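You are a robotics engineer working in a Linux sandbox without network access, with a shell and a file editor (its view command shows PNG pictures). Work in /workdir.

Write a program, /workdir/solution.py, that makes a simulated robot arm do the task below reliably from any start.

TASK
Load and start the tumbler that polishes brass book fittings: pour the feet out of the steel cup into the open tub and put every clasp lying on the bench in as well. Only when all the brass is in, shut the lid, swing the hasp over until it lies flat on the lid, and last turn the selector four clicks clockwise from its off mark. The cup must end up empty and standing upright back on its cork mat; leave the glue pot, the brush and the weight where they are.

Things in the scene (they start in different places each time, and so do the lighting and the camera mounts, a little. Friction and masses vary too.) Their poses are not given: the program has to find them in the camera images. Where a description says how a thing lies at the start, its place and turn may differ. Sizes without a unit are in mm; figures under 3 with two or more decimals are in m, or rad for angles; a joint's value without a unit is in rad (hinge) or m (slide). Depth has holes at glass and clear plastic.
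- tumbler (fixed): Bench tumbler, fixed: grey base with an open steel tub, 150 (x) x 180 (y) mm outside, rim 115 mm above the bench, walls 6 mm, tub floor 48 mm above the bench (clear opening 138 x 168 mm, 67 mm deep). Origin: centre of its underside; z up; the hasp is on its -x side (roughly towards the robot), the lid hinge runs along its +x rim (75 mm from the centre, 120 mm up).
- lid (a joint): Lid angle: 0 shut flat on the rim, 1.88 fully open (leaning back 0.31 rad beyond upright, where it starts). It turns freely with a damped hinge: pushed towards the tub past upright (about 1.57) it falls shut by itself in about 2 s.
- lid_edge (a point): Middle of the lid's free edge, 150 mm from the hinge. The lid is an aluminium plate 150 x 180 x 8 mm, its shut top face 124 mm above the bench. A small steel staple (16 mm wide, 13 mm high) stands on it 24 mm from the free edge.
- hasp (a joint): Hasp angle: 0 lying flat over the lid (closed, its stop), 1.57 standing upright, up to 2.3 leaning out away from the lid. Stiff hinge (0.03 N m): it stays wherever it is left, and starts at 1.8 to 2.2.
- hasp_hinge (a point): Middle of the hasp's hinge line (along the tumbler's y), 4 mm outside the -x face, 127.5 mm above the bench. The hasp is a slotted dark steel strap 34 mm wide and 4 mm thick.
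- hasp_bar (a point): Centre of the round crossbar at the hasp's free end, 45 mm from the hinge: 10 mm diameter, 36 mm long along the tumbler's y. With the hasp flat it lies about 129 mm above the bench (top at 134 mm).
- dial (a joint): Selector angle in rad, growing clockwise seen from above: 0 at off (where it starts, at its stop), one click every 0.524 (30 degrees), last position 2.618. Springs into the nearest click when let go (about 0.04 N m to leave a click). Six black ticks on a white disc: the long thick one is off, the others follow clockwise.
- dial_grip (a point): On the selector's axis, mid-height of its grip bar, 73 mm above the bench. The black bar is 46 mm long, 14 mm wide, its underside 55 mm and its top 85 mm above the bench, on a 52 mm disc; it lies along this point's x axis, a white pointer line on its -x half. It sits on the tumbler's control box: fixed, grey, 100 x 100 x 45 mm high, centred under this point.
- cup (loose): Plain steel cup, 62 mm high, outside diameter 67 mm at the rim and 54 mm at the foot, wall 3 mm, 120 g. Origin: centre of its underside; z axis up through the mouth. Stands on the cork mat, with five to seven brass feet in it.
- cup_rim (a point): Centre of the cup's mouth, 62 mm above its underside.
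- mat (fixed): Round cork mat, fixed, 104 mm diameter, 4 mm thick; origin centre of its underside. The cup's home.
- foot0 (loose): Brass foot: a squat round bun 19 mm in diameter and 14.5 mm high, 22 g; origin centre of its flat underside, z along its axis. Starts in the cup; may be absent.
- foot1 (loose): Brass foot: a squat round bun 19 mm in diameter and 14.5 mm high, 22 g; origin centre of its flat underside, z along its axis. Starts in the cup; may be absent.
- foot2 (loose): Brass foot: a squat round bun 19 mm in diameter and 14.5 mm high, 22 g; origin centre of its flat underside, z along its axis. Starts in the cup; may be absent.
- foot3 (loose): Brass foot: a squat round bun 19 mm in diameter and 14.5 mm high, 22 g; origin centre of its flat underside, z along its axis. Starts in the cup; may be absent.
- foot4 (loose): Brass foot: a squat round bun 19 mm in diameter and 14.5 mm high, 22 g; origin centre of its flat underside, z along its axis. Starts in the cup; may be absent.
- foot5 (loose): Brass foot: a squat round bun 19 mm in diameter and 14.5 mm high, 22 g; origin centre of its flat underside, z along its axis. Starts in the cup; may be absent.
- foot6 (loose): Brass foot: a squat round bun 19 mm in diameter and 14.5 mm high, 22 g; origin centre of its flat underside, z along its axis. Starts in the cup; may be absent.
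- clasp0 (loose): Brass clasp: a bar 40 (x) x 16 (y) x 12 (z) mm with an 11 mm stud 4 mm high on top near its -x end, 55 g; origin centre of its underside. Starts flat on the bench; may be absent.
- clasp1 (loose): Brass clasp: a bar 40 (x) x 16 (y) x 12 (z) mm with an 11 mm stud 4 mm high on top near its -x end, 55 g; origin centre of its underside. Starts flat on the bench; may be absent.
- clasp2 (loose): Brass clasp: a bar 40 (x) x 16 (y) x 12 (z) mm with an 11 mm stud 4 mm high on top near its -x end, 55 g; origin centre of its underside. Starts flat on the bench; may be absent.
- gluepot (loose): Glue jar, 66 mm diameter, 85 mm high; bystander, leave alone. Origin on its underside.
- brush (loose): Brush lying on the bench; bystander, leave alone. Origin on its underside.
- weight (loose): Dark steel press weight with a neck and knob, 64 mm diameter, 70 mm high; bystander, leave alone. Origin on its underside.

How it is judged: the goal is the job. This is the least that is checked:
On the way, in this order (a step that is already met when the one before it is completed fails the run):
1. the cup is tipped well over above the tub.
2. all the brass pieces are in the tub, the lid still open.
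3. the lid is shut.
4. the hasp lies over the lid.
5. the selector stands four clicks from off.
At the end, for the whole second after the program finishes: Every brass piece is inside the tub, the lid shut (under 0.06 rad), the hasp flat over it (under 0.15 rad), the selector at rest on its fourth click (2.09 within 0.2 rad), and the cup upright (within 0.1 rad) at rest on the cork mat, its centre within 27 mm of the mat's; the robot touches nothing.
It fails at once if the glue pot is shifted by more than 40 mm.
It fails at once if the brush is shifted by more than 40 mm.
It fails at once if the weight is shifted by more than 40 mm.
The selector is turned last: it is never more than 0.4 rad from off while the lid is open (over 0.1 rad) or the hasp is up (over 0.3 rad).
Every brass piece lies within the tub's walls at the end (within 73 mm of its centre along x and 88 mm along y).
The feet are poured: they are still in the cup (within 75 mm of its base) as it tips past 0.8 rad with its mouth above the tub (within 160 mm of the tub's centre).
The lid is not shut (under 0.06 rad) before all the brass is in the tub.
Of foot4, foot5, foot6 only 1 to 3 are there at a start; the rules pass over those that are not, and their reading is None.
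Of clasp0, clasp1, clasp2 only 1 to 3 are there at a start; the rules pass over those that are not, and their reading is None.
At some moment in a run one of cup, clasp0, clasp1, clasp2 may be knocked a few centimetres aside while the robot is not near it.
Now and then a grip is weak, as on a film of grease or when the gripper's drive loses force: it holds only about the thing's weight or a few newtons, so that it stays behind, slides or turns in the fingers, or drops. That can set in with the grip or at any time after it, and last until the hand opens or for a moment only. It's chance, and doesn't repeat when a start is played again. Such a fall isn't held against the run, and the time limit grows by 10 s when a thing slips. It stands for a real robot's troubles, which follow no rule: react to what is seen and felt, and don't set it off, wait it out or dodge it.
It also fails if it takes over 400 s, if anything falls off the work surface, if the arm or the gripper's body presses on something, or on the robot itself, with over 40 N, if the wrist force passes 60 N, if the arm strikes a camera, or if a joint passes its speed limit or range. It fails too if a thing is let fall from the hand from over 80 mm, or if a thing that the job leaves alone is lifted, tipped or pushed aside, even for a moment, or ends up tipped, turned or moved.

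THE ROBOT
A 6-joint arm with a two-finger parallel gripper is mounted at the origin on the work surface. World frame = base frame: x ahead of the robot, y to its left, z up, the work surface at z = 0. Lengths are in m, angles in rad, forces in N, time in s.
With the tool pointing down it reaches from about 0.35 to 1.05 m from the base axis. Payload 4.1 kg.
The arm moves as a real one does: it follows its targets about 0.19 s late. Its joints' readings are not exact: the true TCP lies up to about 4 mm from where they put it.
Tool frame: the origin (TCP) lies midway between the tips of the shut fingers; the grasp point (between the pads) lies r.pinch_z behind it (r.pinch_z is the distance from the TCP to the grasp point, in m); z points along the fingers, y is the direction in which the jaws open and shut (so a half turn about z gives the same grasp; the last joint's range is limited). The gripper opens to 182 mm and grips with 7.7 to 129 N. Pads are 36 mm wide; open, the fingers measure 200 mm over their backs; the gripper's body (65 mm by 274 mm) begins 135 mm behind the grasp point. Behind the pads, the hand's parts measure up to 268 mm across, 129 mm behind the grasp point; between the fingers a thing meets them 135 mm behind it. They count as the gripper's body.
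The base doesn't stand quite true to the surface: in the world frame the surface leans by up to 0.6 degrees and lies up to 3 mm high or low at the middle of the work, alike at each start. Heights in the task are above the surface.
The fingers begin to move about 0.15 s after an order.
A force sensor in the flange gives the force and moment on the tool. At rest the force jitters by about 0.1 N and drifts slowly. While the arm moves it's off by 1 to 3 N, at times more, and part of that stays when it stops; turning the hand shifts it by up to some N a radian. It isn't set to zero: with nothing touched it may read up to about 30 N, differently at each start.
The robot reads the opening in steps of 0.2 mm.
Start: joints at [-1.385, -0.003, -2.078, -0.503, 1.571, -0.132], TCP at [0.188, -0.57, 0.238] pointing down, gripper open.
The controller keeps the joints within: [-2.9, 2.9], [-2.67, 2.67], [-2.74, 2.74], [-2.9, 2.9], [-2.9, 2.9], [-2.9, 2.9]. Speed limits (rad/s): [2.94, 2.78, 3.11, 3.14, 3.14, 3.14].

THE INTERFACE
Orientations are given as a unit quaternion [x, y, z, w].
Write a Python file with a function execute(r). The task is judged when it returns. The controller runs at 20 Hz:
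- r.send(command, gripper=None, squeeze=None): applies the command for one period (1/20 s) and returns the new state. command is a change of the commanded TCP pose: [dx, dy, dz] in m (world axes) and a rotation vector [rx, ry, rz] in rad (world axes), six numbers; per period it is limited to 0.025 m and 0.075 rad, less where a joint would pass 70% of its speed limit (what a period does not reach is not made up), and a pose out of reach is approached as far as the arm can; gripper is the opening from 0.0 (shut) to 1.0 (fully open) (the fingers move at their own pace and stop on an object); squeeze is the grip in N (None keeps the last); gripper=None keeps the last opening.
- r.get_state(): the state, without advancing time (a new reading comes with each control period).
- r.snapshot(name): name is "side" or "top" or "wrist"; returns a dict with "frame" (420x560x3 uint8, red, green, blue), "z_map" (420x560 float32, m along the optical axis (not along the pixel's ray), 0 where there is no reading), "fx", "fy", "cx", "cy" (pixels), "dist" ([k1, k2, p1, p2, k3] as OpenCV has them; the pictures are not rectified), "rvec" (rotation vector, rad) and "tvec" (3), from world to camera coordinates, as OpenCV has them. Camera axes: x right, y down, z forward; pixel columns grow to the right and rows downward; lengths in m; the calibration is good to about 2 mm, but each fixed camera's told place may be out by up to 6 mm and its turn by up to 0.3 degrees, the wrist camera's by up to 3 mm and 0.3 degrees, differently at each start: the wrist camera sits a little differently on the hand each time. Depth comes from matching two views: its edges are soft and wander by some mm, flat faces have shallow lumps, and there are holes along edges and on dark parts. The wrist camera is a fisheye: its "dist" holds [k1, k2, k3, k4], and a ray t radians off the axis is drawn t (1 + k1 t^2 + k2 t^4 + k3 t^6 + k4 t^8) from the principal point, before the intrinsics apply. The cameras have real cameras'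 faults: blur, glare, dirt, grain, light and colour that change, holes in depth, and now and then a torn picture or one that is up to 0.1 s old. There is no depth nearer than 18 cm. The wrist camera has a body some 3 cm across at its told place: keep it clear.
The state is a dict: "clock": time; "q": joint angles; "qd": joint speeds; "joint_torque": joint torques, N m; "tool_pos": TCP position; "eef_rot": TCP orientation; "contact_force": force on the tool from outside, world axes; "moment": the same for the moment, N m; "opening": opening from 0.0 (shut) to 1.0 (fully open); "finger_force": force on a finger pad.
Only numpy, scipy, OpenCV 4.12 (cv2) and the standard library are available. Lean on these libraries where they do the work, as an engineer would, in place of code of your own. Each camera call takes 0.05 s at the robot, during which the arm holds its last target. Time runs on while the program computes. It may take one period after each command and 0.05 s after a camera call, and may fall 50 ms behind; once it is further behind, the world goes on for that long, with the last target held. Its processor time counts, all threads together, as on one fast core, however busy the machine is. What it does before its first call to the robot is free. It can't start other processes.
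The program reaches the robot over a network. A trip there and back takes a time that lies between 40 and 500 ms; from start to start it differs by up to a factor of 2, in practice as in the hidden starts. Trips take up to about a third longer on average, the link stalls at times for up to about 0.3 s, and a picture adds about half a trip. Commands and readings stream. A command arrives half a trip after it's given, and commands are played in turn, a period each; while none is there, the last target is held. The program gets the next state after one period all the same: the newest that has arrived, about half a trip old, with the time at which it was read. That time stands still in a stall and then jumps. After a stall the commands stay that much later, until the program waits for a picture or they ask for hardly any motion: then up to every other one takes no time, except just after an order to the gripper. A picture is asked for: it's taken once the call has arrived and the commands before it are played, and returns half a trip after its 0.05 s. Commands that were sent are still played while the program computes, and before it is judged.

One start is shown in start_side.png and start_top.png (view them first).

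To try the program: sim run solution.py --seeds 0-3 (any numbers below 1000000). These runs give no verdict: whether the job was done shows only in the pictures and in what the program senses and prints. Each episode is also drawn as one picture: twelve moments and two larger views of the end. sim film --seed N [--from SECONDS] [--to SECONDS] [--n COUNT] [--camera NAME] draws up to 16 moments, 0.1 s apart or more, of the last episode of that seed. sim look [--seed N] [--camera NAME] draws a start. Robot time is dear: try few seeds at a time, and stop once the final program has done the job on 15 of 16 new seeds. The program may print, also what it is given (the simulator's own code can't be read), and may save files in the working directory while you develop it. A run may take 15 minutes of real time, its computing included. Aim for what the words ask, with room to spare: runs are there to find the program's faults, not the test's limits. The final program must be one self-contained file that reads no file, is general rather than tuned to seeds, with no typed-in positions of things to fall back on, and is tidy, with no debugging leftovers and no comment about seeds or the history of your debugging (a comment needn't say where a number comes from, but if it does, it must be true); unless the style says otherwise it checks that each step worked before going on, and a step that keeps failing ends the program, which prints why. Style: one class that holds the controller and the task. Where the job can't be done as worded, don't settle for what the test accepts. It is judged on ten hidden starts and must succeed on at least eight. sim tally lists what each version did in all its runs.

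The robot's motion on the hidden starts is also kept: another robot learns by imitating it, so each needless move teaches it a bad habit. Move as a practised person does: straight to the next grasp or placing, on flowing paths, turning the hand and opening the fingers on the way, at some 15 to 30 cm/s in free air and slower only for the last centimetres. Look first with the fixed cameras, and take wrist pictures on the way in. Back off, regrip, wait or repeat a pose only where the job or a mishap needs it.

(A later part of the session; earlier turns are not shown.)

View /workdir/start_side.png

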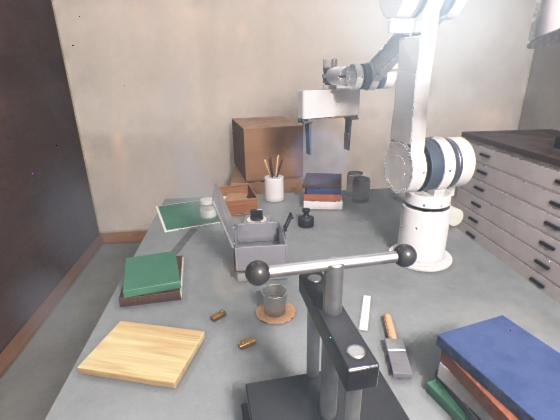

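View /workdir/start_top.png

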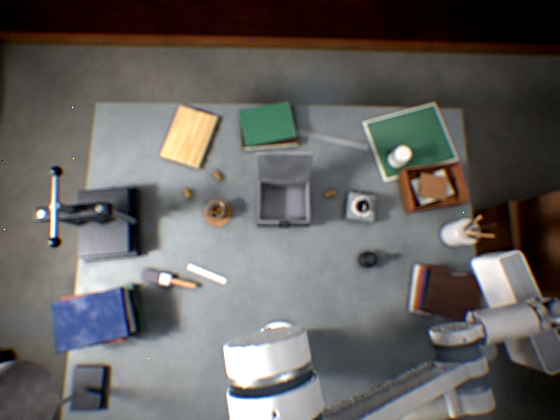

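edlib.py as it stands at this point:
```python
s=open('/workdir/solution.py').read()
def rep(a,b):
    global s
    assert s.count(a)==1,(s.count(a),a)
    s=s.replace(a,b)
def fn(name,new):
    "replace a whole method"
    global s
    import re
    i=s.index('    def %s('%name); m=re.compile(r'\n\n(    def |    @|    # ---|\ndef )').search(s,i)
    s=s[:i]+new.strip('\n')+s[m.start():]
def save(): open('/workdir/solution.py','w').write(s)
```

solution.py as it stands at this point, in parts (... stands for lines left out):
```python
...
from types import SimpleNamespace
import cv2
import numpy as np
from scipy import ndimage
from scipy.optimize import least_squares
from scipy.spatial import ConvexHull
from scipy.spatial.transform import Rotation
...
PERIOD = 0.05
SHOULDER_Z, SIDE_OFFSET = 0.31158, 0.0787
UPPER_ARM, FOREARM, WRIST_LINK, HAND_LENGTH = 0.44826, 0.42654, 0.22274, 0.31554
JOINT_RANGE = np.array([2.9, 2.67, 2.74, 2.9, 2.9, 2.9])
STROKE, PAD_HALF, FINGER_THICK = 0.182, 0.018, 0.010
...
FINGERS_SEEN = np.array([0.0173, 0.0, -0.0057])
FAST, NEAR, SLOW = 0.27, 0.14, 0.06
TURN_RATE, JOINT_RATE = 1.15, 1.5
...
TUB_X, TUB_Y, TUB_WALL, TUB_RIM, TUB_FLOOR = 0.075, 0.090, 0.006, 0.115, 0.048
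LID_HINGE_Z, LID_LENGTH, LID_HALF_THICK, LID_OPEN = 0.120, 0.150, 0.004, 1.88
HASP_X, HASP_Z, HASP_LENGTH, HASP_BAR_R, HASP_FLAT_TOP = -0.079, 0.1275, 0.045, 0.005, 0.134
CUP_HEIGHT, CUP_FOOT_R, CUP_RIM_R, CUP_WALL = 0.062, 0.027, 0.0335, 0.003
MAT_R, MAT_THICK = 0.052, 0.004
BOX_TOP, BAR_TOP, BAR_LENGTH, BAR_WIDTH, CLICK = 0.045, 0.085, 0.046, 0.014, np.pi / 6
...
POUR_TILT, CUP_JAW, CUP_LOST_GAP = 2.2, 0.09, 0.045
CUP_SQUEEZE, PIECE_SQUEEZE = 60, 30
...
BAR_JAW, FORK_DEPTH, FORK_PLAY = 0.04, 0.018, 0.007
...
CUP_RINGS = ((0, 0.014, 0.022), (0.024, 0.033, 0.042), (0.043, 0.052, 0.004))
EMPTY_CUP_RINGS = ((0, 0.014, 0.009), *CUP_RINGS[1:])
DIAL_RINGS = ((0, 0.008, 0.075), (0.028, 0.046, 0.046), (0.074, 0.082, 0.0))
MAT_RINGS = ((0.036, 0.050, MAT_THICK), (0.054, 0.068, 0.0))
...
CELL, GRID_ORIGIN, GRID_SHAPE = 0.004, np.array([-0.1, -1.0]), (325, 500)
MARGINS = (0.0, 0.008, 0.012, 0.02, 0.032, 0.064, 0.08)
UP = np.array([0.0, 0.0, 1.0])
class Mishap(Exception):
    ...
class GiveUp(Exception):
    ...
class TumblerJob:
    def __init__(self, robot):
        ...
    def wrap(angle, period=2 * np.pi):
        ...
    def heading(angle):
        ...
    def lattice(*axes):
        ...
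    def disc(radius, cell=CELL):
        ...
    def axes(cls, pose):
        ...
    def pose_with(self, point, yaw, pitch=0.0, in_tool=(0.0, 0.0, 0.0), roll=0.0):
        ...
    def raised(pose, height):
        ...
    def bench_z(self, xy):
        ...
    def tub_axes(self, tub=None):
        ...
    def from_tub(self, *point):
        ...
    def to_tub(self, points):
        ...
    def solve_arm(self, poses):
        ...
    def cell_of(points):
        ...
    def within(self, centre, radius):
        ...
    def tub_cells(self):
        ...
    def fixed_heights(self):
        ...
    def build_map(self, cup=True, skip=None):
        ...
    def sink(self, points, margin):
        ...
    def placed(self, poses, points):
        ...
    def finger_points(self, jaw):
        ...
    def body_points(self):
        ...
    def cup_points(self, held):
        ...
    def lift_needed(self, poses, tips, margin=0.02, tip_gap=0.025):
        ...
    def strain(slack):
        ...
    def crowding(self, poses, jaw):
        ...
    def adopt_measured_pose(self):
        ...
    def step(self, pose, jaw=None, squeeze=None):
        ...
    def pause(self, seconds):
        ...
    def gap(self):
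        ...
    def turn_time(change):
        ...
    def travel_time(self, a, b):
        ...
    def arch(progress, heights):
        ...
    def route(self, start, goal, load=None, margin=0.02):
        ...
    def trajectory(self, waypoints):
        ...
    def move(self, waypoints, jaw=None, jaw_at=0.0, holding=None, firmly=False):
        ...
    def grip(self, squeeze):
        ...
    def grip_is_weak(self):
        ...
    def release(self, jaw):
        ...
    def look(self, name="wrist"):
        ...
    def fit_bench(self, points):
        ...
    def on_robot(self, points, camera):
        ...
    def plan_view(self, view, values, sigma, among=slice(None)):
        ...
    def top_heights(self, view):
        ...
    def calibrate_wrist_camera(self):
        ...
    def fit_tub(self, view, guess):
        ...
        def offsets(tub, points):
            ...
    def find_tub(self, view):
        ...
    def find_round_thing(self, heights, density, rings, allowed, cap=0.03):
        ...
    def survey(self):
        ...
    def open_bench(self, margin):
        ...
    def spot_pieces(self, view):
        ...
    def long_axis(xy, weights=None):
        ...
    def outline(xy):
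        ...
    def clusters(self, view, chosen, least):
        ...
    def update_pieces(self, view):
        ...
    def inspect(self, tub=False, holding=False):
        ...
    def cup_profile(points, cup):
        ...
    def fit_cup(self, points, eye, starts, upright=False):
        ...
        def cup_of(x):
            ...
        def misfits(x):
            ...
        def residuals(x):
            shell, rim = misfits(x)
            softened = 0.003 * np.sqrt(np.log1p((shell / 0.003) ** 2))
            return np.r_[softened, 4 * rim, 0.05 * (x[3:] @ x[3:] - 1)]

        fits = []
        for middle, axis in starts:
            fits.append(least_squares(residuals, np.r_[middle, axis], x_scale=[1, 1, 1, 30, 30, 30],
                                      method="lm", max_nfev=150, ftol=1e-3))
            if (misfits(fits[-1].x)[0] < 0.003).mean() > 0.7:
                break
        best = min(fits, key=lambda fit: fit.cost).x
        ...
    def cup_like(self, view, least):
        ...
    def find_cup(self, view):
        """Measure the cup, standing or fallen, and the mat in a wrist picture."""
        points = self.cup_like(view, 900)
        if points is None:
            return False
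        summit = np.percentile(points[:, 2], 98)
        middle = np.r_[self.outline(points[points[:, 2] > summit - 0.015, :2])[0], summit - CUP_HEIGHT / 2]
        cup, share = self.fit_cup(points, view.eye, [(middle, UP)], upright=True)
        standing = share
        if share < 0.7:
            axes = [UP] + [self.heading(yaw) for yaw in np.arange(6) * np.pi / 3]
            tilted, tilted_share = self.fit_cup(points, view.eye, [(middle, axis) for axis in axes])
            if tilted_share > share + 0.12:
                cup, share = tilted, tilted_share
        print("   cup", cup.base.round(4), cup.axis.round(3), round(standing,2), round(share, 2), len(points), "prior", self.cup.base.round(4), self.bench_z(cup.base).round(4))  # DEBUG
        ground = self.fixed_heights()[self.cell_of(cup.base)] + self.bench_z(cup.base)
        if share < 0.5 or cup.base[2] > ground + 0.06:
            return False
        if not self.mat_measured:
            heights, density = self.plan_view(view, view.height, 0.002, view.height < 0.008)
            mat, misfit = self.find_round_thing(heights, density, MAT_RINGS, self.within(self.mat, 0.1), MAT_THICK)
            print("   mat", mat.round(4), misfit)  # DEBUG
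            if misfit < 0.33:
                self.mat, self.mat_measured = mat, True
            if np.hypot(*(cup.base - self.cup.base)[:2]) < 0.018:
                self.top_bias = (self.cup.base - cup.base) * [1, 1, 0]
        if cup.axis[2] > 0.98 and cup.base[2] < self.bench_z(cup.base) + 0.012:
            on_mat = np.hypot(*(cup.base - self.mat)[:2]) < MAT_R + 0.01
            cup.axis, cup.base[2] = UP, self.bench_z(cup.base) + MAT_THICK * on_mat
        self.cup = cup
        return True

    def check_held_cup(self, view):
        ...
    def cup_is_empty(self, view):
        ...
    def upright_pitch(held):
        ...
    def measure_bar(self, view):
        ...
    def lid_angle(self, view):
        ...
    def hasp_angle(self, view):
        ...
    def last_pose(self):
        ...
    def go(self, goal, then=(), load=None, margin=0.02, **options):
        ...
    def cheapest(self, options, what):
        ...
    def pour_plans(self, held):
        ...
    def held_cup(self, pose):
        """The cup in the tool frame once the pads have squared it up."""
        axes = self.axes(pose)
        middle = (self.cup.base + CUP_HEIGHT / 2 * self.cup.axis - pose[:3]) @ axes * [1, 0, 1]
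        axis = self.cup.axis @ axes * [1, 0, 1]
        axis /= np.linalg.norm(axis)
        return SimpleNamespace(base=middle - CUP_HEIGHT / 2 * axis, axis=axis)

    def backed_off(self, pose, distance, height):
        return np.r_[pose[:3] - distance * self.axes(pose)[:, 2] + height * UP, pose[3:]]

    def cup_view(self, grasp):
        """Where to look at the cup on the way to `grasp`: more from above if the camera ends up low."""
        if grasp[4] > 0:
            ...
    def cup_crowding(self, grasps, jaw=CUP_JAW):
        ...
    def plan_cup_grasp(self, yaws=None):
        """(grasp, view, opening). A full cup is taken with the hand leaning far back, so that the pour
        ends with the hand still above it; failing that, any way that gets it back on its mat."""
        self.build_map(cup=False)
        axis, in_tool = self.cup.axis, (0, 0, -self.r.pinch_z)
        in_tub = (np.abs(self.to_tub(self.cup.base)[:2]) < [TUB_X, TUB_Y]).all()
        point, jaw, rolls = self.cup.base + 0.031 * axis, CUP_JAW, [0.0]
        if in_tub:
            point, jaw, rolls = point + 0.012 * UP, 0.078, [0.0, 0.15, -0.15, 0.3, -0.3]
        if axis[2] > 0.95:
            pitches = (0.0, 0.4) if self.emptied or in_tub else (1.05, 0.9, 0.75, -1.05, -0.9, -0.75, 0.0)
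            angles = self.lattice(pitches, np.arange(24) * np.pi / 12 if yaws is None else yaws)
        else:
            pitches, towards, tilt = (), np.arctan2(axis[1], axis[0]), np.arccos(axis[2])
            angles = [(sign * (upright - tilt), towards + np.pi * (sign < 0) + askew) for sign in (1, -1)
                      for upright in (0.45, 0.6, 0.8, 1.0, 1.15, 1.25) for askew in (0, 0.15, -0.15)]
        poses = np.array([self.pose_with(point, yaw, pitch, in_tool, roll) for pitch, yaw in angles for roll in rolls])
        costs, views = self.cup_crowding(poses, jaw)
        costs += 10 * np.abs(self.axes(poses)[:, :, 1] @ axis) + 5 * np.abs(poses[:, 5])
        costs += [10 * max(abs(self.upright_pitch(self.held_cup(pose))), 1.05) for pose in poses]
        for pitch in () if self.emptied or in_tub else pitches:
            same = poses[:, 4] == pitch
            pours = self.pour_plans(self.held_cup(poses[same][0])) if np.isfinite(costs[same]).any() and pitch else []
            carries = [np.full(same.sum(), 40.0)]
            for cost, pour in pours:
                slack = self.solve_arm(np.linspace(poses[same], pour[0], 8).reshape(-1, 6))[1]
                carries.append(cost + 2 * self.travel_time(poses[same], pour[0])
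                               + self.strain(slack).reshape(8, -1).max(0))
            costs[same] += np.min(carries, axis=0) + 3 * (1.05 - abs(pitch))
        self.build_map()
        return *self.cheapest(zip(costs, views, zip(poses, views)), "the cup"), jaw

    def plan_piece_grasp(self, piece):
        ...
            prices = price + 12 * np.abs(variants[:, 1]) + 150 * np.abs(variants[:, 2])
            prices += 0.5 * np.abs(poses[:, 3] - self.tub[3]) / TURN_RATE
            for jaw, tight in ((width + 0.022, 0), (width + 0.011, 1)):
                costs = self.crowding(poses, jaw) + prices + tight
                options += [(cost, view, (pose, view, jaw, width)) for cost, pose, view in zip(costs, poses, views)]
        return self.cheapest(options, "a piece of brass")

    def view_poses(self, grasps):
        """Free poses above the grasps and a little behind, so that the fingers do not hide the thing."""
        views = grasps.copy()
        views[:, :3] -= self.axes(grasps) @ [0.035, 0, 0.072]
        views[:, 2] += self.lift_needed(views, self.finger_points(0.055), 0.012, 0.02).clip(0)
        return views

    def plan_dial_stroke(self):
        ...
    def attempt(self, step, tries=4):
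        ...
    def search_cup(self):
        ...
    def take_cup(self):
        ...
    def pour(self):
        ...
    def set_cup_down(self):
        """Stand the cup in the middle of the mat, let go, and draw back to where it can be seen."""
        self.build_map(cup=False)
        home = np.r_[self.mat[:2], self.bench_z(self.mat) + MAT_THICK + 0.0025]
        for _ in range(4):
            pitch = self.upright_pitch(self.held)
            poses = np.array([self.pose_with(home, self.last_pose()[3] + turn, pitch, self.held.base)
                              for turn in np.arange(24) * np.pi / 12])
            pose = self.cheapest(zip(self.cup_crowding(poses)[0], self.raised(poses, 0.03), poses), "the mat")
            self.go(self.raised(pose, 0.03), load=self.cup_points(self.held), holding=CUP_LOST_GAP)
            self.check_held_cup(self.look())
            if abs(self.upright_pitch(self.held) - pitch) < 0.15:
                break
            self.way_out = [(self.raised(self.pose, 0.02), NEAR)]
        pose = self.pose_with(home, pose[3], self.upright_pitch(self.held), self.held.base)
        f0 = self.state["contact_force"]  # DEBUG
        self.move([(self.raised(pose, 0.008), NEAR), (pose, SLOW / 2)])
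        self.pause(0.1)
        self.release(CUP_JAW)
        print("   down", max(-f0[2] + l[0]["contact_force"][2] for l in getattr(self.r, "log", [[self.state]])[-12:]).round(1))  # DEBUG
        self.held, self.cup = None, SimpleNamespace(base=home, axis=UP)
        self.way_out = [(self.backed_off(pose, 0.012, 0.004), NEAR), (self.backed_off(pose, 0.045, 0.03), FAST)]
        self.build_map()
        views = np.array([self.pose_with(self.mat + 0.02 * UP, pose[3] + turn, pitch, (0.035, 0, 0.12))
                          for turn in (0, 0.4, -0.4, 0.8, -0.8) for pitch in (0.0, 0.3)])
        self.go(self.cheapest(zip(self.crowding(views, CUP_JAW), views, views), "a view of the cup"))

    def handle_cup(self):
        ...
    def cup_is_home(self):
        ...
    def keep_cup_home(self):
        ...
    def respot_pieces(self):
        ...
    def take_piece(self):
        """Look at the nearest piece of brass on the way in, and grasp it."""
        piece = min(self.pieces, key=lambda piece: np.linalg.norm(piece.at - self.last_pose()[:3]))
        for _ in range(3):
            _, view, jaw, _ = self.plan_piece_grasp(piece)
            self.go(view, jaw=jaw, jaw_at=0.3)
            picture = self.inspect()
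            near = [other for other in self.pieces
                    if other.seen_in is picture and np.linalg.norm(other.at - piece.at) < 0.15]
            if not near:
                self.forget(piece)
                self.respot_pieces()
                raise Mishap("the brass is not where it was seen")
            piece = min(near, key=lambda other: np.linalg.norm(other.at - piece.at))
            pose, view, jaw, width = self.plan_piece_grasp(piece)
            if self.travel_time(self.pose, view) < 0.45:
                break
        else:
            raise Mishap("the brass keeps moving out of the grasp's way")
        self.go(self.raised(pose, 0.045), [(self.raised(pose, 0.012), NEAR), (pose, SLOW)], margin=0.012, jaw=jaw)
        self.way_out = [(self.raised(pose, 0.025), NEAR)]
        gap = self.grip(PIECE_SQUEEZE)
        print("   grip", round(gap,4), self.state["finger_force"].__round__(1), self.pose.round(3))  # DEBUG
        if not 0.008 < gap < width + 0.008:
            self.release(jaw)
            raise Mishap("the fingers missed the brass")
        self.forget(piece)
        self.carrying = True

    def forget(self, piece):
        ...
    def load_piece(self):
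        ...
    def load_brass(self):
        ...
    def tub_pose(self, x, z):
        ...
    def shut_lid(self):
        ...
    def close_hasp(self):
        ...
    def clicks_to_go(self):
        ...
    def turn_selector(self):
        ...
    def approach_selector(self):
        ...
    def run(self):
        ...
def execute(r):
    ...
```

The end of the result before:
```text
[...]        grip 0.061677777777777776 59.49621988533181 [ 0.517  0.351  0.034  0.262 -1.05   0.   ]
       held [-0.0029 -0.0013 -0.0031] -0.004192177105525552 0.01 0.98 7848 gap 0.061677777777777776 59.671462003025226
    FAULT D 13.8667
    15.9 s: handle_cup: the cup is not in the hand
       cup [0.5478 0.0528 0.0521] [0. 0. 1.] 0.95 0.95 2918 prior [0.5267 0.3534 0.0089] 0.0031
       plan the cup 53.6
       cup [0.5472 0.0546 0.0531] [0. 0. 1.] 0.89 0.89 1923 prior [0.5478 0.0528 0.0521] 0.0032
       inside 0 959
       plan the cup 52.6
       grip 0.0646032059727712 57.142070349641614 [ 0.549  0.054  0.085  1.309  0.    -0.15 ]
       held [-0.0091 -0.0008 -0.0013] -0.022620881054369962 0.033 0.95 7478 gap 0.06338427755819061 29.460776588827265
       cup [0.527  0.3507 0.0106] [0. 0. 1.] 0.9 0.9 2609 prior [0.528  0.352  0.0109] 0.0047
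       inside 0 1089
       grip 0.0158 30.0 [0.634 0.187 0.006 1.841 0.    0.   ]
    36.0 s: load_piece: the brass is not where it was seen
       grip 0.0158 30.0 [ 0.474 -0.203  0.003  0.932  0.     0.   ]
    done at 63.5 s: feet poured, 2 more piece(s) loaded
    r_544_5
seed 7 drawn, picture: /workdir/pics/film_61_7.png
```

```bash
cd /workdir; cat > ed.py <<'E'
from edlib import *
rep("""            if (misfits(fits[-1].x)[0] < 0.003).mean() > 0.7:
                break
""","""            as_expected = len(fits) == 1 and cup_of(fits[0].x).axis @ axis > 0.93
            if as_expected and (misfits(fits[0].x)[0] < 0.003).mean() > 0.7:
                break
""")
rep("axes = [UP] + [self.heading","axes = [UP, -UP] + [self.heading")
rep("""        axis, in_tool = self.cup.axis, (0, 0, -self.r.pinch_z)
""","""        axis, in_tool = self.cup.axis, (0, 0, -self.r.pinch_z)
        if axis[2] < -0.8:
            raise GiveUp("the cup stands upside down, and the hand cannot turn it over")
""")
rep("""        piece = min(self.pieces, key=lambda piece: np.linalg.norm(piece.at - self.last_pose()[:3]))
        for _ in range(3):
            _, view, jaw, _ = self.plan_piece_grasp(piece)
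            self.go(view, jaw=jaw, jaw_at=0.3)
""","""        piece, (_, view, jaw, _) = self.choose_piece(self.pieces, self.last_pose())
        for _ in range(3):
            self.go(view, jaw=jaw, jaw_at=0.3)
""")
rep("""            piece = min(near, key=lambda other: np.linalg.norm(other.at - piece.at))
            pose, view, jaw, width = self.plan_piece_grasp(piece)
""","""            piece, (pose, view, jaw, width) = self.choose_piece(near, piece.at)
""")
rep("    def view_poses(self","""    def choose_piece(self, pieces, place):
        \"\"\"The piece nearest to `place` that can be grasped, and the plan for it.\"\"\"
        for piece in sorted(pieces, key=lambda piece: np.linalg.norm(piece.at - place[:3])):
            try:
                return piece, self.plan_piece_grasp(piece)
            except Mishap:
                continue
        raise Mishap("there is no free way to any of the brass")

    def view_poses(self""")
rep("""            pitch = self.upright_pitch(self.held)
            poses = np.array([self.pose_with(home, self.last_pose()[3] + turn, pitch, self.held.base)
                              for turn in np.arange(24) * np.pi / 12])
""","""            pitch = self.upright_pitch(self.held)
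            poses = np.array([self.standing_pose(self.last_pose()[3] + turn) for turn in np.arange(24) * np.pi / 12])
""")
rep("        pose = self.pose_with(home, pose[3], self.upright_pitch(self.held), self.held.base)\n","        pose = self.standing_pose(pose[3])\n")
rep("        home = np.r_[self.mat[:2], self.bench_z(self.mat) + MAT_THICK + 0.0025]\n","")
rep("SimpleNamespace(base=home, axis=UP)","SimpleNamespace(base=self.mat + MAT_THICK * UP, axis=UP)")
rep("    def backed_off(self","""    def standing_pose(self, yaw):
        \"\"\"The pose with the held cup just over the mat, as upright as the hand's clearance allows.\"\"\"
        upright = self.upright_pitch(self.held)
        pitch = np.clip(upright, -1.12, 1.25)
        height = self.bench_z(self.mat) + MAT_THICK + 0.0025 + CUP_FOOT_R * abs(np.sin(upright - pitch))
        return self.pose_with(np.r_[self.mat[:2], height], yaw, pitch, self.held.base)

    def backed_off(self""")
save()
E
python3 ed.py; cp solution.py dbg.py; grep -v "# DEBUG" dbg.py > solution.py; sed -n 1,700p solution.py
```

```text
"""Load the tumbler with the brass, shut and latch its lid, and set its selector.

A hand pose is (x, y, z, yaw, pitch, roll). Pitch 0 points the fingers down, a
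positive pitch swings them towards the heading `yaw`, which is the side the wrist
camera is on, and roll tilts the jaws' axis out of level. Units are m, rad, N and s.
"""
from types import SimpleNamespace

import cv2
import numpy as np
from scipy import ndimage
from scipy.optimize import least_squares
from scipy.spatial import ConvexHull
from scipy.spatial.transform import Rotation

# Arm and hand; the link lengths were fitted to the robot's joint and tool readings.
PERIOD = 0.05
SHOULDER_Z, SIDE_OFFSET = 0.31158, 0.0787
UPPER_ARM, FOREARM, WRIST_LINK, HAND_LENGTH = 0.44826, 0.42654, 0.22274, 0.31554
JOINT_RANGE = np.array([2.9, 2.67, 2.74, 2.9, 2.9, 2.9])
STROKE, PAD_HALF, FINGER_THICK = 0.182, 0.018, 0.010
# Where the fingers' front edge, middle and tip show in the wrist camera's soft depth, on average.
FINGERS_SEEN = np.array([0.0173, 0.0, -0.0057])
FAST, NEAR, SLOW = 0.27, 0.14, 0.06
TURN_RATE, JOINT_RATE = 1.15, 1.5

# The things of the task.
TUB_X, TUB_Y, TUB_WALL, TUB_RIM, TUB_FLOOR = 0.075, 0.090, 0.006, 0.115, 0.048
LID_HINGE_Z, LID_LENGTH, LID_HALF_THICK, LID_OPEN = 0.120, 0.150, 0.004, 1.88
HASP_X, HASP_Z, HASP_LENGTH, HASP_BAR_R, HASP_FLAT_TOP = -0.079, 0.1275, 0.045, 0.005, 0.134
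CUP_HEIGHT, CUP_FOOT_R, CUP_RIM_R, CUP_WALL = 0.062, 0.027, 0.0335, 0.003
MAT_R, MAT_THICK = 0.052, 0.004
BOX_TOP, BAR_TOP, BAR_LENGTH, BAR_WIDTH, CLICK = 0.045, 0.085, 0.046, 0.014, np.pi / 6

# The pour's final tilt; the opening for the cup, and the gap below which it is lost; the grips.
POUR_TILT, CUP_JAW, CUP_LOST_GAP = 2.2, 0.09, 0.045
CUP_SQUEEZE, PIECE_SQUEEZE = 60, 30
# Forking the selector's bar: the opening on the way in, how deep, and the play left.
BAR_JAW, FORK_DEPTH, FORK_PLAY = 0.04, 0.018, 0.007

# How round things show in depth from above: rings of (inner radius, outer radius, height).
CUP_RINGS = ((0, 0.014, 0.022), (0.024, 0.033, 0.042), (0.043, 0.052, 0.004))
EMPTY_CUP_RINGS = ((0, 0.014, 0.009), *CUP_RINGS[1:])
DIAL_RINGS = ((0, 0.008, 0.075), (0.028, 0.046, 0.046), (0.074, 0.082, 0.0))
MAT_RINGS = ((0.036, 0.050, MAT_THICK), (0.054, 0.068, 0.0))

# Plan-view grid for obstacles, and the margins by which they are grown.
CELL, GRID_ORIGIN, GRID_SHAPE = 0.004, np.array([-0.1, -1.0]), (325, 500)
MARGINS = (0.0, 0.008, 0.012, 0.02, 0.032, 0.064, 0.08)
UP = np.array([0.0, 0.0, 1.0])


class Mishap(Exception):
    """A step did not work; it may be tried again."""


class GiveUp(Exception):
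    """The job cannot be finished."""


class TumblerJob:
    def __init__(self, robot):
        self.r = robot
        self.state = robot.get_state()
        self.adopt_measured_pose()
        self.jaw, self.squeeze = STROKE, 0.0
        self.rays = {}
        self.cells = GRID_ORIGIN + CELL * np.stack(np.indices(GRID_SHAPE), axis=-1)
        self.lid_open, self.emptied, self.cup_lost = True, False, False
        self.held = self.off_yaw = None
        self.hasp_press = 0.0023  # joint friction leaves the hand about this far above its target
        self.carrying = False
        self.pieces, self.loaded = [], 0
        self.way_out = []
        self.bench, self.camera_error = np.zeros(3), np.zeros(3)

    # ------------------------------------------------------------------ geometry

    @staticmethod
    def wrap(angle, period=2 * np.pi):
        return (angle + period / 2) % period - period / 2

    @staticmethod
    def heading(angle):
        return np.stack([np.cos(angle), np.sin(angle), np.zeros_like(angle)], axis=-1)

    @staticmethod
    def lattice(*axes):
        return np.stack(np.meshgrid(*axes, indexing="ij"), axis=-1).reshape(-1, len(axes))

    @staticmethod
    def disc(radius, cell=CELL):
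        n = round(radius / cell)
        return (np.hypot(*np.mgrid[-n:n + 1, -n:n + 1]) <= n + 0.3).astype(np.uint8)

    @classmethod
    def axes(cls, pose):
        """Rotation matrices of one or many poses."""
        yaw, pitch, roll = pose[..., 3], pose[..., 4, None], pose[..., 5, None]
        ahead, across = cls.heading(yaw), cls.heading(yaw - np.pi / 2)
        pointing = ahead * np.sin(pitch) - UP * np.cos(pitch)
        return np.stack([ahead * np.cos(pitch) + UP * np.sin(pitch), across * np.cos(roll) + pointing * np.sin(roll),
                         pointing * np.cos(roll) - across * np.sin(roll)], axis=-1)

    def pose_with(self, point, yaw, pitch=0.0, in_tool=(0.0, 0.0, 0.0), roll=0.0):
        """The pose that brings the tool-frame point `in_tool` to `point`."""
        bearing = np.arctan2(point[1], point[0])
        pose = np.r_[point, bearing + self.wrap(yaw - bearing), pitch, roll]
        pose[:3] -= self.axes(pose) @ in_tool
        return pose

    @staticmethod
    def raised(pose, height):
        return pose + [0, 0, height, 0, 0, 0]

    def bench_z(self, xy):
        return xy[..., :2] @ self.bench[:2] + self.bench[2]

    def tub_axes(self, tub=None):
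        yaw = (self.tub if tub is None else tub)[3]
        return np.column_stack([self.heading(yaw), self.heading(yaw + np.pi / 2), UP])

    def from_tub(self, *point):
        return self.tub[:3] + self.tub_axes() @ point

    def to_tub(self, points):
        return (points - self.tub[:3]) @ self.tub_axes()

    def solve_arm(self, poses):
        """Elbow-up inverse kinematics: the joints, their slack and points along the links.

        Slack is 0 at a joint limit, full stretch, the wrist's singularity or the
        arm's own base, and 1 or more comfortably far from all of them.
        """
        axes = self.axes(poses)
        tool_x, tool_y, tool_z = axes[..., 0], axes[..., 1], axes[..., 2]
        wrist = poses[:, :3] - HAND_LENGTH * tool_z
        reach = np.maximum(np.hypot(wrist[:, 0], wrist[:, 1]), SIDE_OFFSET)
        q1 = np.arctan2(wrist[:, 1], wrist[:, 0]) - np.arcsin(SIDE_OFFSET / reach)
        out, side = self.heading(q1), self.heading(q1 + np.pi / 2)
        q5 = np.arccos(np.clip(-(tool_z * side).sum(1), -1, 1))
        lean = np.arctan2(-tool_z[:, 2], (tool_z * out).sum(1)) % (2 * np.pi)
        link = out * np.sin(lean)[:, None] + UP * np.cos(lean)[:, None]
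        q6 = np.arctan2(-(link * tool_y).sum(1), (link * tool_x).sum(1))
        knuckle = wrist - WRIST_LINK * link
        u, v = (knuckle * out).sum(1), knuckle[:, 2] - SHOULDER_Z
        bend = (u * u + v * v - UPPER_ARM ** 2 - FOREARM ** 2) / (2 * UPPER_ARM * FOREARM)
        q3 = -np.arccos(np.clip(bend, -1, 1))
        q2 = np.arctan2(u, v) + np.arctan2(FOREARM * np.sin(q3), UPPER_ARM + FOREARM * np.cos(q3))
        q = np.column_stack([q1, q2, q3, lean - q2 + q3, q5, q6])
        slack = np.min([(JOINT_RANGE - 0.02 - np.abs(q)).min(1) / 0.2, (0.97 - bend) / 0.1, (np.sin(q5) - 0.25) / 0.2,
                        (q[:, 3] + 2.0) / 0.3, (u - np.interp(v, [-0.08, 0.04], [0.22, 0.11])) / 0.06], axis=0)
        elbow = UPPER_ARM * (out * np.sin(q2)[:, None] + UP * np.cos(q2)[:, None]) + SHOULDER_Z * UP
        forearm_end, housing_end = knuckle - 0.05 * side, knuckle - 0.09 * side
        spans = [(wrist + 0.04 * tool_z, wrist - 0.03 * tool_z, 2), (wrist, knuckle, 5),
                 (knuckle, housing_end, 3), (forearm_end, elbow, 8)]
        links = np.concatenate([np.linspace(a, b, n, axis=1) for a, b, n in spans], axis=1)
        return q, slack, links

    # ----------------------------------------------------------------- obstacles

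    @staticmethod
    def cell_of(points):
        index = np.rint((points[..., :2] - GRID_ORIGIN) / CELL).astype(int)
        return index[..., 0].clip(0, GRID_SHAPE[0] - 1), index[..., 1].clip(0, GRID_SHAPE[1] - 1)

    def within(self, centre, radius):
        return np.hypot(self.cells[..., 0] - centre[0], self.cells[..., 1] - centre[1]) < radius

    def tub_cells(self):
        local = (self.cells - self.tub[:2]) @ self.tub_axes()[:2, :2]
        return local[..., 0], np.abs(local[..., 1])

    def fixed_heights(self):
        """Heights above the bench of all but the cup and the brass."""
        x, y = self.tub_cells()
        tub = np.where((np.abs(x) < TUB_X + 0.01) & (y < TUB_Y + 0.01), TUB_FLOOR, 0.0)
        outline = (np.abs(x) < TUB_X + 0.002) & (y < TUB_Y + 0.002)
        if self.lid_open:
            tub[outline & ((np.abs(x) > TUB_X - TUB_WALL) | (y > TUB_Y - TUB_WALL))] = TUB_RIM
            lid = (x > TUB_X - 0.005) & (x < TUB_X - LID_LENGTH * np.cos(LID_OPEN) + 0.012)
            lid &= y < TUB_Y + 0.002
            tub[lid] = np.minimum(LID_HINGE_Z - (x[lid] - TUB_X + 0.005) * np.tan(LID_OPEN),
                                  LID_HINGE_Z + LID_LENGTH * np.sin(LID_OPEN))
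        else:
            tub[outline] = HASP_FLAT_TOP + 0.003
        tub[(x < -TUB_X + 0.002) & (x > HASP_X - 0.036) & (y < 0.02)] = HASP_Z + 0.05
        return np.maximum(self.clutter, tub).astype(np.float32)

    def build_map(self, cup=True, skip=None):
        """Grow the obstacles by each margin, leaving out what is being handled."""
        heights = self.fixed_heights()
        if cup:
            middle = self.cup.base + CUP_HEIGHT / 2 * self.cup.axis
            upright = self.cup.axis[2] > 0.95
            cells = self.within(middle, CUP_RIM_R + (0.002 if upright else 0.012))
            top = middle[2] - self.bench_z(middle) + CUP_RIM_R
            heights[cells] = np.maximum(heights[cells], top)
        for piece in self.pieces:
            if piece is not skip:
                along = self.heading(piece.yaw) * (piece.length - piece.width) / 2
                for end in (piece.at - along, piece.at, piece.at + along):
                    cells = self.within(end, piece.width / 2 + 0.003)
                    heights[cells] = np.maximum(heights[cells], 0.015)
        self.map, grown = {}, 0.0
        for margin in MARGINS:
            heights = cv2.dilate(heights, self.disc(margin - grown))
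            self.map[margin], grown = heights, margin

    def sink(self, points, margin):
        """For each pose, how deep its points dip into the grown obstacles."""
        return (self.map[margin][self.cell_of(points)] + self.bench_z(points) - points[..., 2]).max(1)

    def placed(self, poses, points):
        return poses[:, None, :3] + points @ self.axes(poses).transpose(0, 2, 1)

    def finger_points(self, jaw):
        inner, outer = jaw / 2, jaw / 2 + FINGER_THICK
        return self.lattice(np.linspace(-PAD_HALF, PAD_HALF, 4), [-outer, -inner, inner, outer],
                            [0, -0.012, -0.025, -0.045, -0.07, -0.1, -0.13])

    def body_points(self):
        housing = self.lattice([-0.033, 0, 0.033], np.linspace(-0.137, 0.137, 11),
                               np.linspace(-0.141, -0.265, 5))
        camera = self.lattice([0.06, 0.098], [-0.023, 0.013], [-0.225, -0.261])
        return np.vstack([housing, camera])

    def cup_points(self, held):
        across = np.cross([0, 1, 0], held.axis)
        turn = np.linspace(0, 2 * np.pi, 16, endpoint=False)[:, None]
        ring = np.cos(turn) * across + np.sin(turn) * np.cross(held.axis, across)
        return held.base + np.vstack([ring * CUP_FOOT_R, ring * CUP_RIM_R + CUP_HEIGHT * held.axis])

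    def lift_needed(self, poses, tips, margin=0.02, tip_gap=0.025):
        """How far each pose must rise for hand, arm and the points `tips` to pass with room."""
        links = self.solve_arm(poses)[2]
        return np.max([self.sink(self.placed(poses, tips), margin) + tip_gap,
                       self.sink(self.placed(poses, self.body_points()), margin) + 0.014,
                       self.sink(links, 0.064) + 0.064], axis=0)

    @staticmethod
    def strain(slack):
        return np.where(slack > 0, 5 * (1 - slack).clip(0) ** 2, np.inf)

    def crowding(self, poses, jaw):
        """For each pose a cost in seconds for being near obstacles; inf if it cannot be taken."""
        _, slack, links = self.solve_arm(poses)
        fingers = self.placed(poses, self.finger_points(jaw))
        body = self.placed(poses, self.body_points())
        cost = self.strain(slack)
        for margin, price in ((0.0, np.inf), (0.008, 6), (0.012, 1.5), (0.02, 0.4)):
            cost[self.sink(fingers, margin) > 0.002] += price
        for margin, price in ((0.0, np.inf), (0.008, 20), (0.012, 8), (0.02, 3), (0.032, 0.7)):
            cost[self.sink(body, margin) > -0.6 * margin] += price
        for margin, price in ((0.032, np.inf), (0.064, 10), (0.08, 1)):
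            cost[self.sink(links, margin) > -margin] += price
        return cost

    # -------------------------------------------------------------------- motion

    def adopt_measured_pose(self):
        self.rotation = Rotation.from_quat(self.state["eef_rot"])
        axes, position = self.rotation.as_matrix(), self.state["tool_pos"]
        yaw = np.arctan2(axes[0, 1], -axes[1, 1])
        self.pose = self.pose_with(position, yaw, np.arctan2(axes[2, 0], -axes[2, 2]))

    def step(self, pose, jaw=None, squeeze=None):
        rotation = Rotation.from_matrix(self.axes(pose))
        command = np.r_[pose[:3] - self.pose[:3], (rotation * self.rotation.inv()).as_rotvec()]
        if jaw is not None:
            self.jaw = jaw
        self.state = self.r.send(command, gripper=None if jaw is None else jaw / STROKE, squeeze=squeeze)
        self.pose, self.rotation = pose, rotation

    def pause(self, seconds):
        for _ in range(round(seconds / PERIOD)):
            self.step(self.pose)

    def gap(self):
        return self.state["opening"] * STROKE

    @staticmethod
    def turn_time(change):
        return np.linalg.norm(change[..., 3:] * [1, 1.2, 1.2], axis=-1) / TURN_RATE

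    def travel_time(self, a, b):
        return np.hypot(np.linalg.norm((b - a)[..., :3], axis=-1) / FAST, self.turn_time(b - a))

    @staticmethod
    def arch(progress, heights):
        """The lowest concave profile that is nowhere under `heights`."""
        floor = heights.min() - 1
        points = np.vstack([np.c_[progress, heights], [[progress[0], floor], [progress[-1], floor]]])
        top = np.sort(ConvexHull(points).vertices)[:-2]
        return np.interp(progress, progress[top], heights[top])

    def route(self, start, goal, load=None, margin=0.02):
        """Waypoints of a flat arc from `start` to `goal` over whatever lies between."""
        progress = np.linspace(0, 1, 41)
        poses = start + progress[:, None] * (goal - start)
        radius = np.hypot(poses[:, 0], poses[:, 1])
        poses[:, :2] *= np.maximum(1, min(radius[0], radius[-1], 0.45) / radius)[:, None]
        tips = self.finger_points(min(self.jaw, 0.1))
        lift = self.lift_needed(poses, tips if load is None else np.vstack([tips, load]), margin).clip(0)
        lift[[0, -1]] = 0
        poses[:, 2] = self.arch(progress, poses[:, 2] + lift)
        return [(pose, FAST) for pose in poses[1:]]

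    def trajectory(self, waypoints):
        """One pose per period through (pose, speed) waypoints, with the corners blended."""
< truncated lines 311-440 >
...hed mean of a per-point quantity on the grid, and the density of points."""
        index = np.ravel_multi_index(self.cell_of(view.points[among]), GRID_SHAPE)
        total, count = (cv2.GaussianBlur(np.bincount(index, weights, np.prod(GRID_SHAPE))
                                         .reshape(GRID_SHAPE).astype(np.float32), (0, 0), sigma / CELL)
                        for weights in (values[among], None))
        return total / np.maximum(count, 1e-6), count

    def top_heights(self, view):
        heights = np.zeros(GRID_SHAPE, np.float32)
        np.maximum.at(heights, self.cell_of(view.points), view.height.astype(np.float32))
        return heights

    # ---------------------------------------------------------------- perception

    def calibrate_wrist_camera(self):
        """Measure how far the camera sits from its told place by where it sees the open fingers."""
        local = (self.look().own - self.state["tool_pos"]) @ self.axes(self.pose)
        seen = []
        for sign in (1, -1):
            x, y, z = local[(local[:, 1] * sign > 0) & (local[:, 2] > -0.05)].T
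            pad = (np.abs(x) < 0.01) & (z < -0.008)
            if pad.sum() < 50:
                return
            behind = (y - np.median(y[pad])) * sign
            edge = (z < -0.008) & (behind > 0.002) & (behind < 0.007) & (x > 0.008)
            face = (np.abs(behind) < 0.0015) & (np.abs(x) < 0.014)
            if edge.sum() < 10:
                return
            seen.append([np.median(x[edge]), np.median(y[pad]), np.percentile(z[face], 97)])
        self.camera_error = (np.mean(seen, axis=0) - FINGERS_SEEN).clip(-0.004, 0.004)

    def fit_tub(self, view, guess):
        """Fit (x, y, z, yaw) of the tumbler's faces to a picture; None if too little shows."""
        x, y = np.eye(3)[:2]
        faces = []
        for inset, facing in ((0.0, 1), (TUB_WALL, -1)):
            for sign in (1, -1):
                for normal, along, far, wide in ((x, y, TUB_X, TUB_Y), (y, x, TUB_Y, TUB_X)):
                    faces.append((sign * (far - inset) * normal + 0.083 * UP, along, UP,
                                  facing * sign * normal, wide - inset, 0.03))
        angle = LID_OPEN if self.lid_open else 0.0
        along, outer = -np.cos(angle) * x + np.sin(angle) * UP, np.sin(angle) * x + np.cos(angle) * UP
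        for normal in (outer, -outer):
            centre = TUB_X * x + LID_HINGE_Z * UP + LID_LENGTH / 2 * along + LID_HALF_THICK * normal
            faces.append((centre, y, along, normal, TUB_Y, LID_LENGTH / 2))
        faces.append((TUB_FLOOR * UP, x, y, UP, TUB_X - TUB_WALL, TUB_Y - TUB_WALL))
        eye = (view.eye - guess[:3]) @ self.tub_axes(guess)
        faces = [face for face in faces if (eye - face[0]) @ face[3] > 0]
        frames = np.array([face[1:4] for face in faces])
        origins = np.array([frame @ face[0] for frame, face in zip(frames, faces)])
        halves = np.array([(*face[4:], 0.0) for face in faces])

        def offsets(tub, points):
            local = (points - tub[:3]) @ self.tub_axes(tub)
            local = (local @ frames.reshape(-1, 3).T).reshape(len(points), -1, 3) - origins
            return np.linalg.norm((np.abs(local) - halves).clip(0), axis=2)

        points = view.points[(view.height > 0.042) & (np.hypot(*(view.points[:, :2] - guess[:2]).T) < 0.16)]
        points = points[::len(points) // 1500 + 1]
        if len(points) < 300:
            return None
        points = points[offsets(guess, points).min(1) < 0.018]
        if len(points) < 300:
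            return None
        tub = least_squares(lambda tub: np.r_[offsets(tub, points).min(1), 0.05 * (tub - guess)], guess,
                            loss="cauchy", f_scale=0.002, x_scale=[1, 1, 1, 10], max_nfev=25, xtol=1e-4).x
        distance = offsets(tub, points)
        support = np.bincount(distance.argmin(1)[distance.min(1) < 0.004], minlength=len(faces))
        if (support @ (np.abs(frames[:, 2]) > 0.9)).min() < 20:
            return None
        return tub

    def find_tub(self, view):
        """The open lid is the one high, wide plate that leans away from the robot."""
        band = (view.height > 0.19) & (view.height < 0.25)
        occupied = np.zeros(GRID_SHAPE, np.uint8)
        occupied[self.cell_of(view.points[band])] = 1
        count, labels = cv2.connectedComponents(cv2.dilate(occupied, self.disc(CELL)))
        labels = labels[self.cell_of(view.points[band])]
        for label in np.argsort(-np.bincount(labels, minlength=count)):
            points = view.points[band][labels == label].astype(float)
            if len(points) < 100:
                break
            spread, directions = np.linalg.eigh(np.cov(points.T))
            normal, centre = directions[:, 0], points.mean(0)
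            normal = normal * -np.sign(normal[:2] @ centre[:2])
            if abs(np.sqrt(12 * spread[2]) - 2 * TUB_Y) < 0.04 and abs(normal[2] + np.cos(LID_OPEN)) < 0.2:
                yaw = np.arctan2(-normal[1], -normal[0])
                back = TUB_X - LID_HALF_THICK - (centre[2] - LID_HINGE_Z) / np.tan(LID_OPEN)
                origin = centre - back * self.heading(yaw)
                tub = self.fit_tub(view, np.r_[origin[:2], self.bench_z(origin), yaw])
                if tub is not None:
                    return tub
        raise Mishap("the tumbler is not in the top picture")

    def find_round_thing(self, heights, density, rings, allowed, cap=0.03):
        """Where the heights best match the rings, and the misfit there from 0 to 1."""
        radius = CELL * np.hypot(*np.mgrid[-22:23, -22:23])
        seen, misfit = (density > 0.15).astype(np.float32), 0
        for inner, outer, height in rings:
            ring = ((radius >= inner) & (radius < outer)).astype(np.float32)
            error = seen * np.minimum(np.abs(heights - height) / cap, 1) + (1 - seen) * 0.4
            misfit = misfit + cv2.filter2D(error, -1, ring / ring.sum()) / len(rings)
        misfit[~allowed] = 1
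        best = np.unravel_index(misfit.argmin(), GRID_SHAPE)
        return np.r_[self.cells[best], self.bench_z(self.cells[best])], misfit[best]

    def survey(self):
        """Find everything, and map the obstacles, from the two fixed cameras."""
        top, side = self.look("top"), self.look("side")
        self.bench = (top.plane + side.plane) / 2
        self.tub = self.find_tub(top)
        side_tub = self.fit_tub(side, self.tub)
        if side_tub is not None:
            half = (side_tub - self.tub)[:2] / 2
            top.points[:, :2] += half
            side.points[:, :2] -= half
            self.tub[:2] += half
        self.tub[2] = self.bench_z(self.tub)

        x, y = self.tub_cells()
        tumbler = (x > -TUB_X - 0.016) & (x < 0.15) & (y < TUB_Y + 0.016)
        tumbler |= (x > -0.13) & (x < 0) & (y < 0.035)
        self.in_reach = self.within((0, 0), 0.9) & ~self.within((0, 0), 0.3)
        heights, density = self.plan_view(top, top.height, 0.003)
        free = self.in_reach & ~tumbler
        cup, cup_misfit = self.find_round_thing(heights, density, CUP_RINGS, free)
        self.dial, dial_misfit = self.find_round_thing(heights, density, DIAL_RINGS, free)
        if max(cup_misfit, dial_misfit) > 0.35:
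            raise Mishap("the cup or the selector is not in the top picture")
        self.cup = SimpleNamespace(base=cup + MAT_THICK * UP, axis=UP)
        self.mat, self.mat_measured, self.top_bias = cup, False, np.zeros(3)

        from_top, from_side = (cv2.medianBlur(cv2.morphologyEx(
            self.top_heights(view), cv2.MORPH_CLOSE, np.ones((3, 3))), 3) for view in (top, side))
        seen = density > 0.15
        solid = np.maximum(from_top, np.where(seen & (from_top < 0.02), 0, from_side))
        solid[tumbler | self.within(cup, 0.048)] = 0
        level = self.plan_view(top, top.height, 0.005)[0]
        level[~seen | tumbler | self.within(cup, MAT_R + 0.006)] = 0
        _, labels, stats, _ = cv2.connectedComponentsWithStats((level > 0.007).astype(np.uint8))
        large = (stats[:, cv2.CC_STAT_AREA] * CELL ** 2 > 0.0016)[labels] & (labels > 0)
        self.clutter = np.where(large | (solid > 0.026), solid, 0).astype(np.float32)
        self.pieces = []
        for view in (top, side):
            self.spot_pieces(view)
        self.bar_yaw = self.tub[3]
        self.measure_bar(top)

    def open_bench(self, margin):
        """Cells in reach that are clear of the clutter, the tumbler and the cup."""
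        x, y = self.tub_cells()
        taken = (self.clutter > 0) | ((np.abs(x) < TUB_X + 0.004) & (y < TUB_Y + 0.004))
        taken |= self.within(self.cup.base + CUP_HEIGHT / 2 * self.cup.axis, CUP_RIM_R)
        return self.in_reach & (cv2.dilate(taken.astype(np.uint8), self.disc(margin)) == 0)

    def spot_pieces(self, view):
        """Add likely brass from a fixed camera: small bumps on the bench that are yellowish."""
        free = self.open_bench(0.012) & ~self.within(self.mat, MAT_R + 0.012)
        low = (view.height < 0.025) & free[self.cell_of(view.points)]
        contrasts = []
        for values in (view.height, view.yellow):
            fine, density = self.plan_view(view, values, 0.007, low)
            contrasts.append(fine - self.plan_view(view, values, 0.03, low)[0])
        bump, tint = contrasts
        score = np.where(free & (density > 0.5), np.minimum(bump / 0.004, tint / 0.14), 0)
        peaks = (score == cv2.dilate(score, self.disc(0.028))) & (score > 1.15)
        for xy in self.cells[peaks]:
            if all(np.hypot(*(piece.at[:2] - xy)) > 0.03 for piece in self.pieces):
                near = low & (np.hypot(*(view.points[:, :2] - xy).T) < 0.028)
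                weights = (view.yellow[near] - np.median(view.yellow[near])).clip(1e-3) ** 2
                centre, yaw = self.long_axis(view.points[near, :2], weights)
                self.pieces.append(SimpleNamespace(at=np.r_[centre, self.bench_z(centre)], yaw=yaw,
                                                   length=0.04, width=0.016, seen_in=None))

    @staticmethod
    def long_axis(xy, weights=None):
        along = np.linalg.eigh(np.cov(xy.T, aweights=weights))[1][:, 1]
        return np.average(xy, axis=0, weights=weights).astype(float), np.arctan2(along[1], along[0])

    @staticmethod
    def outline(xy):
        """Centre, heading, length and width of the smallest rectangle round the points."""
        centre, (a, b), angle = cv2.minAreaRect(1000 * xy.astype(np.float32))
        return np.array(centre) / 1000, np.radians(angle + 90 * (b > a)), max(a, b) / 1000, min(a, b) / 1000

    def clusters(self, view, chosen, least):
        """Indices of the chosen points, grouped by what hangs together in plan view; strays are left out."""
        index = np.flatnonzero(chosen)
        cells = np.ravel_multi_index(self.cell_of(view.points[index]), GRID_SHAPE)
        counts = np.bincount(cells, minlength=np.prod(GRID_SHAPE)).reshape(GRID_SHAPE)
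        labels = cv2.connectedComponents((counts >= view.per_cell).astype(np.uint8))[1].ravel()[cells]
        return [index[labels == label] for label in np.flatnonzero(np.bincount(labels) >= least) if label]

    def update_pieces(self, view):
        """Drop the pieces that a wrist picture shows gone, and measure those it shows.

        The end of the brush's handle looks much like a clasp, so a piece must have a
        clasp's exact size, or be as low as brass and show bare bench beyond both ends.
        """
        cells = self.cell_of(view.points)
        tall = cv2.dilate((self.top_heights(view) > 0.026).astype(np.uint8), self.disc(CELL)) > 0
        heights, density = self.plan_view(view, view.height, 0.003, view.height < 0.026)
        bare, free = (density > 1.5) & (heights < 0.006), self.open_bench(0)
        self.pieces = [piece for piece in self.pieces if not bare[self.cell_of(piece.at)]]
        for index in self.clusters(view, (view.height > 0.008) & ~tall[cells], 40):
            centre, yaw, length, width = self.outline(view.points[index, :2])
            top, tint = np.percentile(view.height[index], 70), np.median(view.yellow[index])
            beyond = (length / 2 + np.linspace(0.004, 0.024, 6))[:, None] * self.heading(yaw)[:2]
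            whole = all(bare[self.cell_of(centre + sign * beyond)].any() for sign in (1, -1))
            clasp = abs(length - 0.04) < 0.004 and abs(width - 0.016) < 0.003 and abs(top - 0.0125) < 0.0015
            low = 0.0105 < top < (0.021 if length < 0.023 else 0.0168)
            brass = whole and low and tint > 0.15 and 0.014 < length < 0.062 and 0.011 < width < 0.045
            if not ((clasp and tint > 0.03) or brass) or not free[self.cell_of(centre)]:
                continue
            others = [piece for piece in self.pieces
                      if piece.seen_in is view or np.hypot(*(piece.at[:2] - centre)) > 0.022]
            if not clasp and np.hypot(*(centre - view.eye[:2])) > 0.2:
                if len(others) < len(self.pieces):
                    continue
                length, width = min(length, 0.04), 0.016
            self.pieces = others + [SimpleNamespace(at=np.r_[centre, self.bench_z(centre)], yaw=yaw,
                                                    length=length, width=width, seen_in=view)]

    def inspect(self, tub=False, holding=False):
        """Take a wrist picture and bring the bench, the loose things and (if asked) the tumbler up to date."""
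        view = self.look()
        if tub:
            fitted = self.fit_tub(view, self.tub)
            if fitted is not None:
                self.tub = fitted
        if view.shows_bench and not holding:
            self.bench = view.plane
            points = self.cup_like(view, 900)
            if points is not None and (self.cup_profile(points, self.cup)[0] > CUP_RIM_R + 0.014).mean() > 0.25:
                self.find_cup(view)
            if self.lid_open:
                self.update_pieces(view)
        return view

    @staticmethod
    def cup_profile(points, cup):
        """Distance of points from the cup's axis, and along it from its underside."""
        offset = points - cup.base
        along = offset @ cup.axis
        return np.linalg.norm(offset - along[:, None] * cup.axis, axis=1), along

    def fit_cup(self, points, eye, starts, upright=False):
        """Fit the cup's shell from each (middle, axis); return the best and its share of the points."""
        points = points[::len(points) // 350 + 1].astype(float)

        def cup_of(x):
            axis = UP if upright else x[3:] / np.linalg.norm(x[3:])
            return SimpleNamespace(base=x[:3] - CUP_HEIGHT / 2 * axis, axis=axis)

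        def misfits(x):
            """Distance of each point from the shell, and of the highest ones from the rim."""
            cup = cup_of(x)
            radius, along = self.cup_profile(points, cup)
            outward = points - cup.base - along[:, None] * cup.axis
            inner_face = (outward * (eye - points)).sum(1) < 0
```

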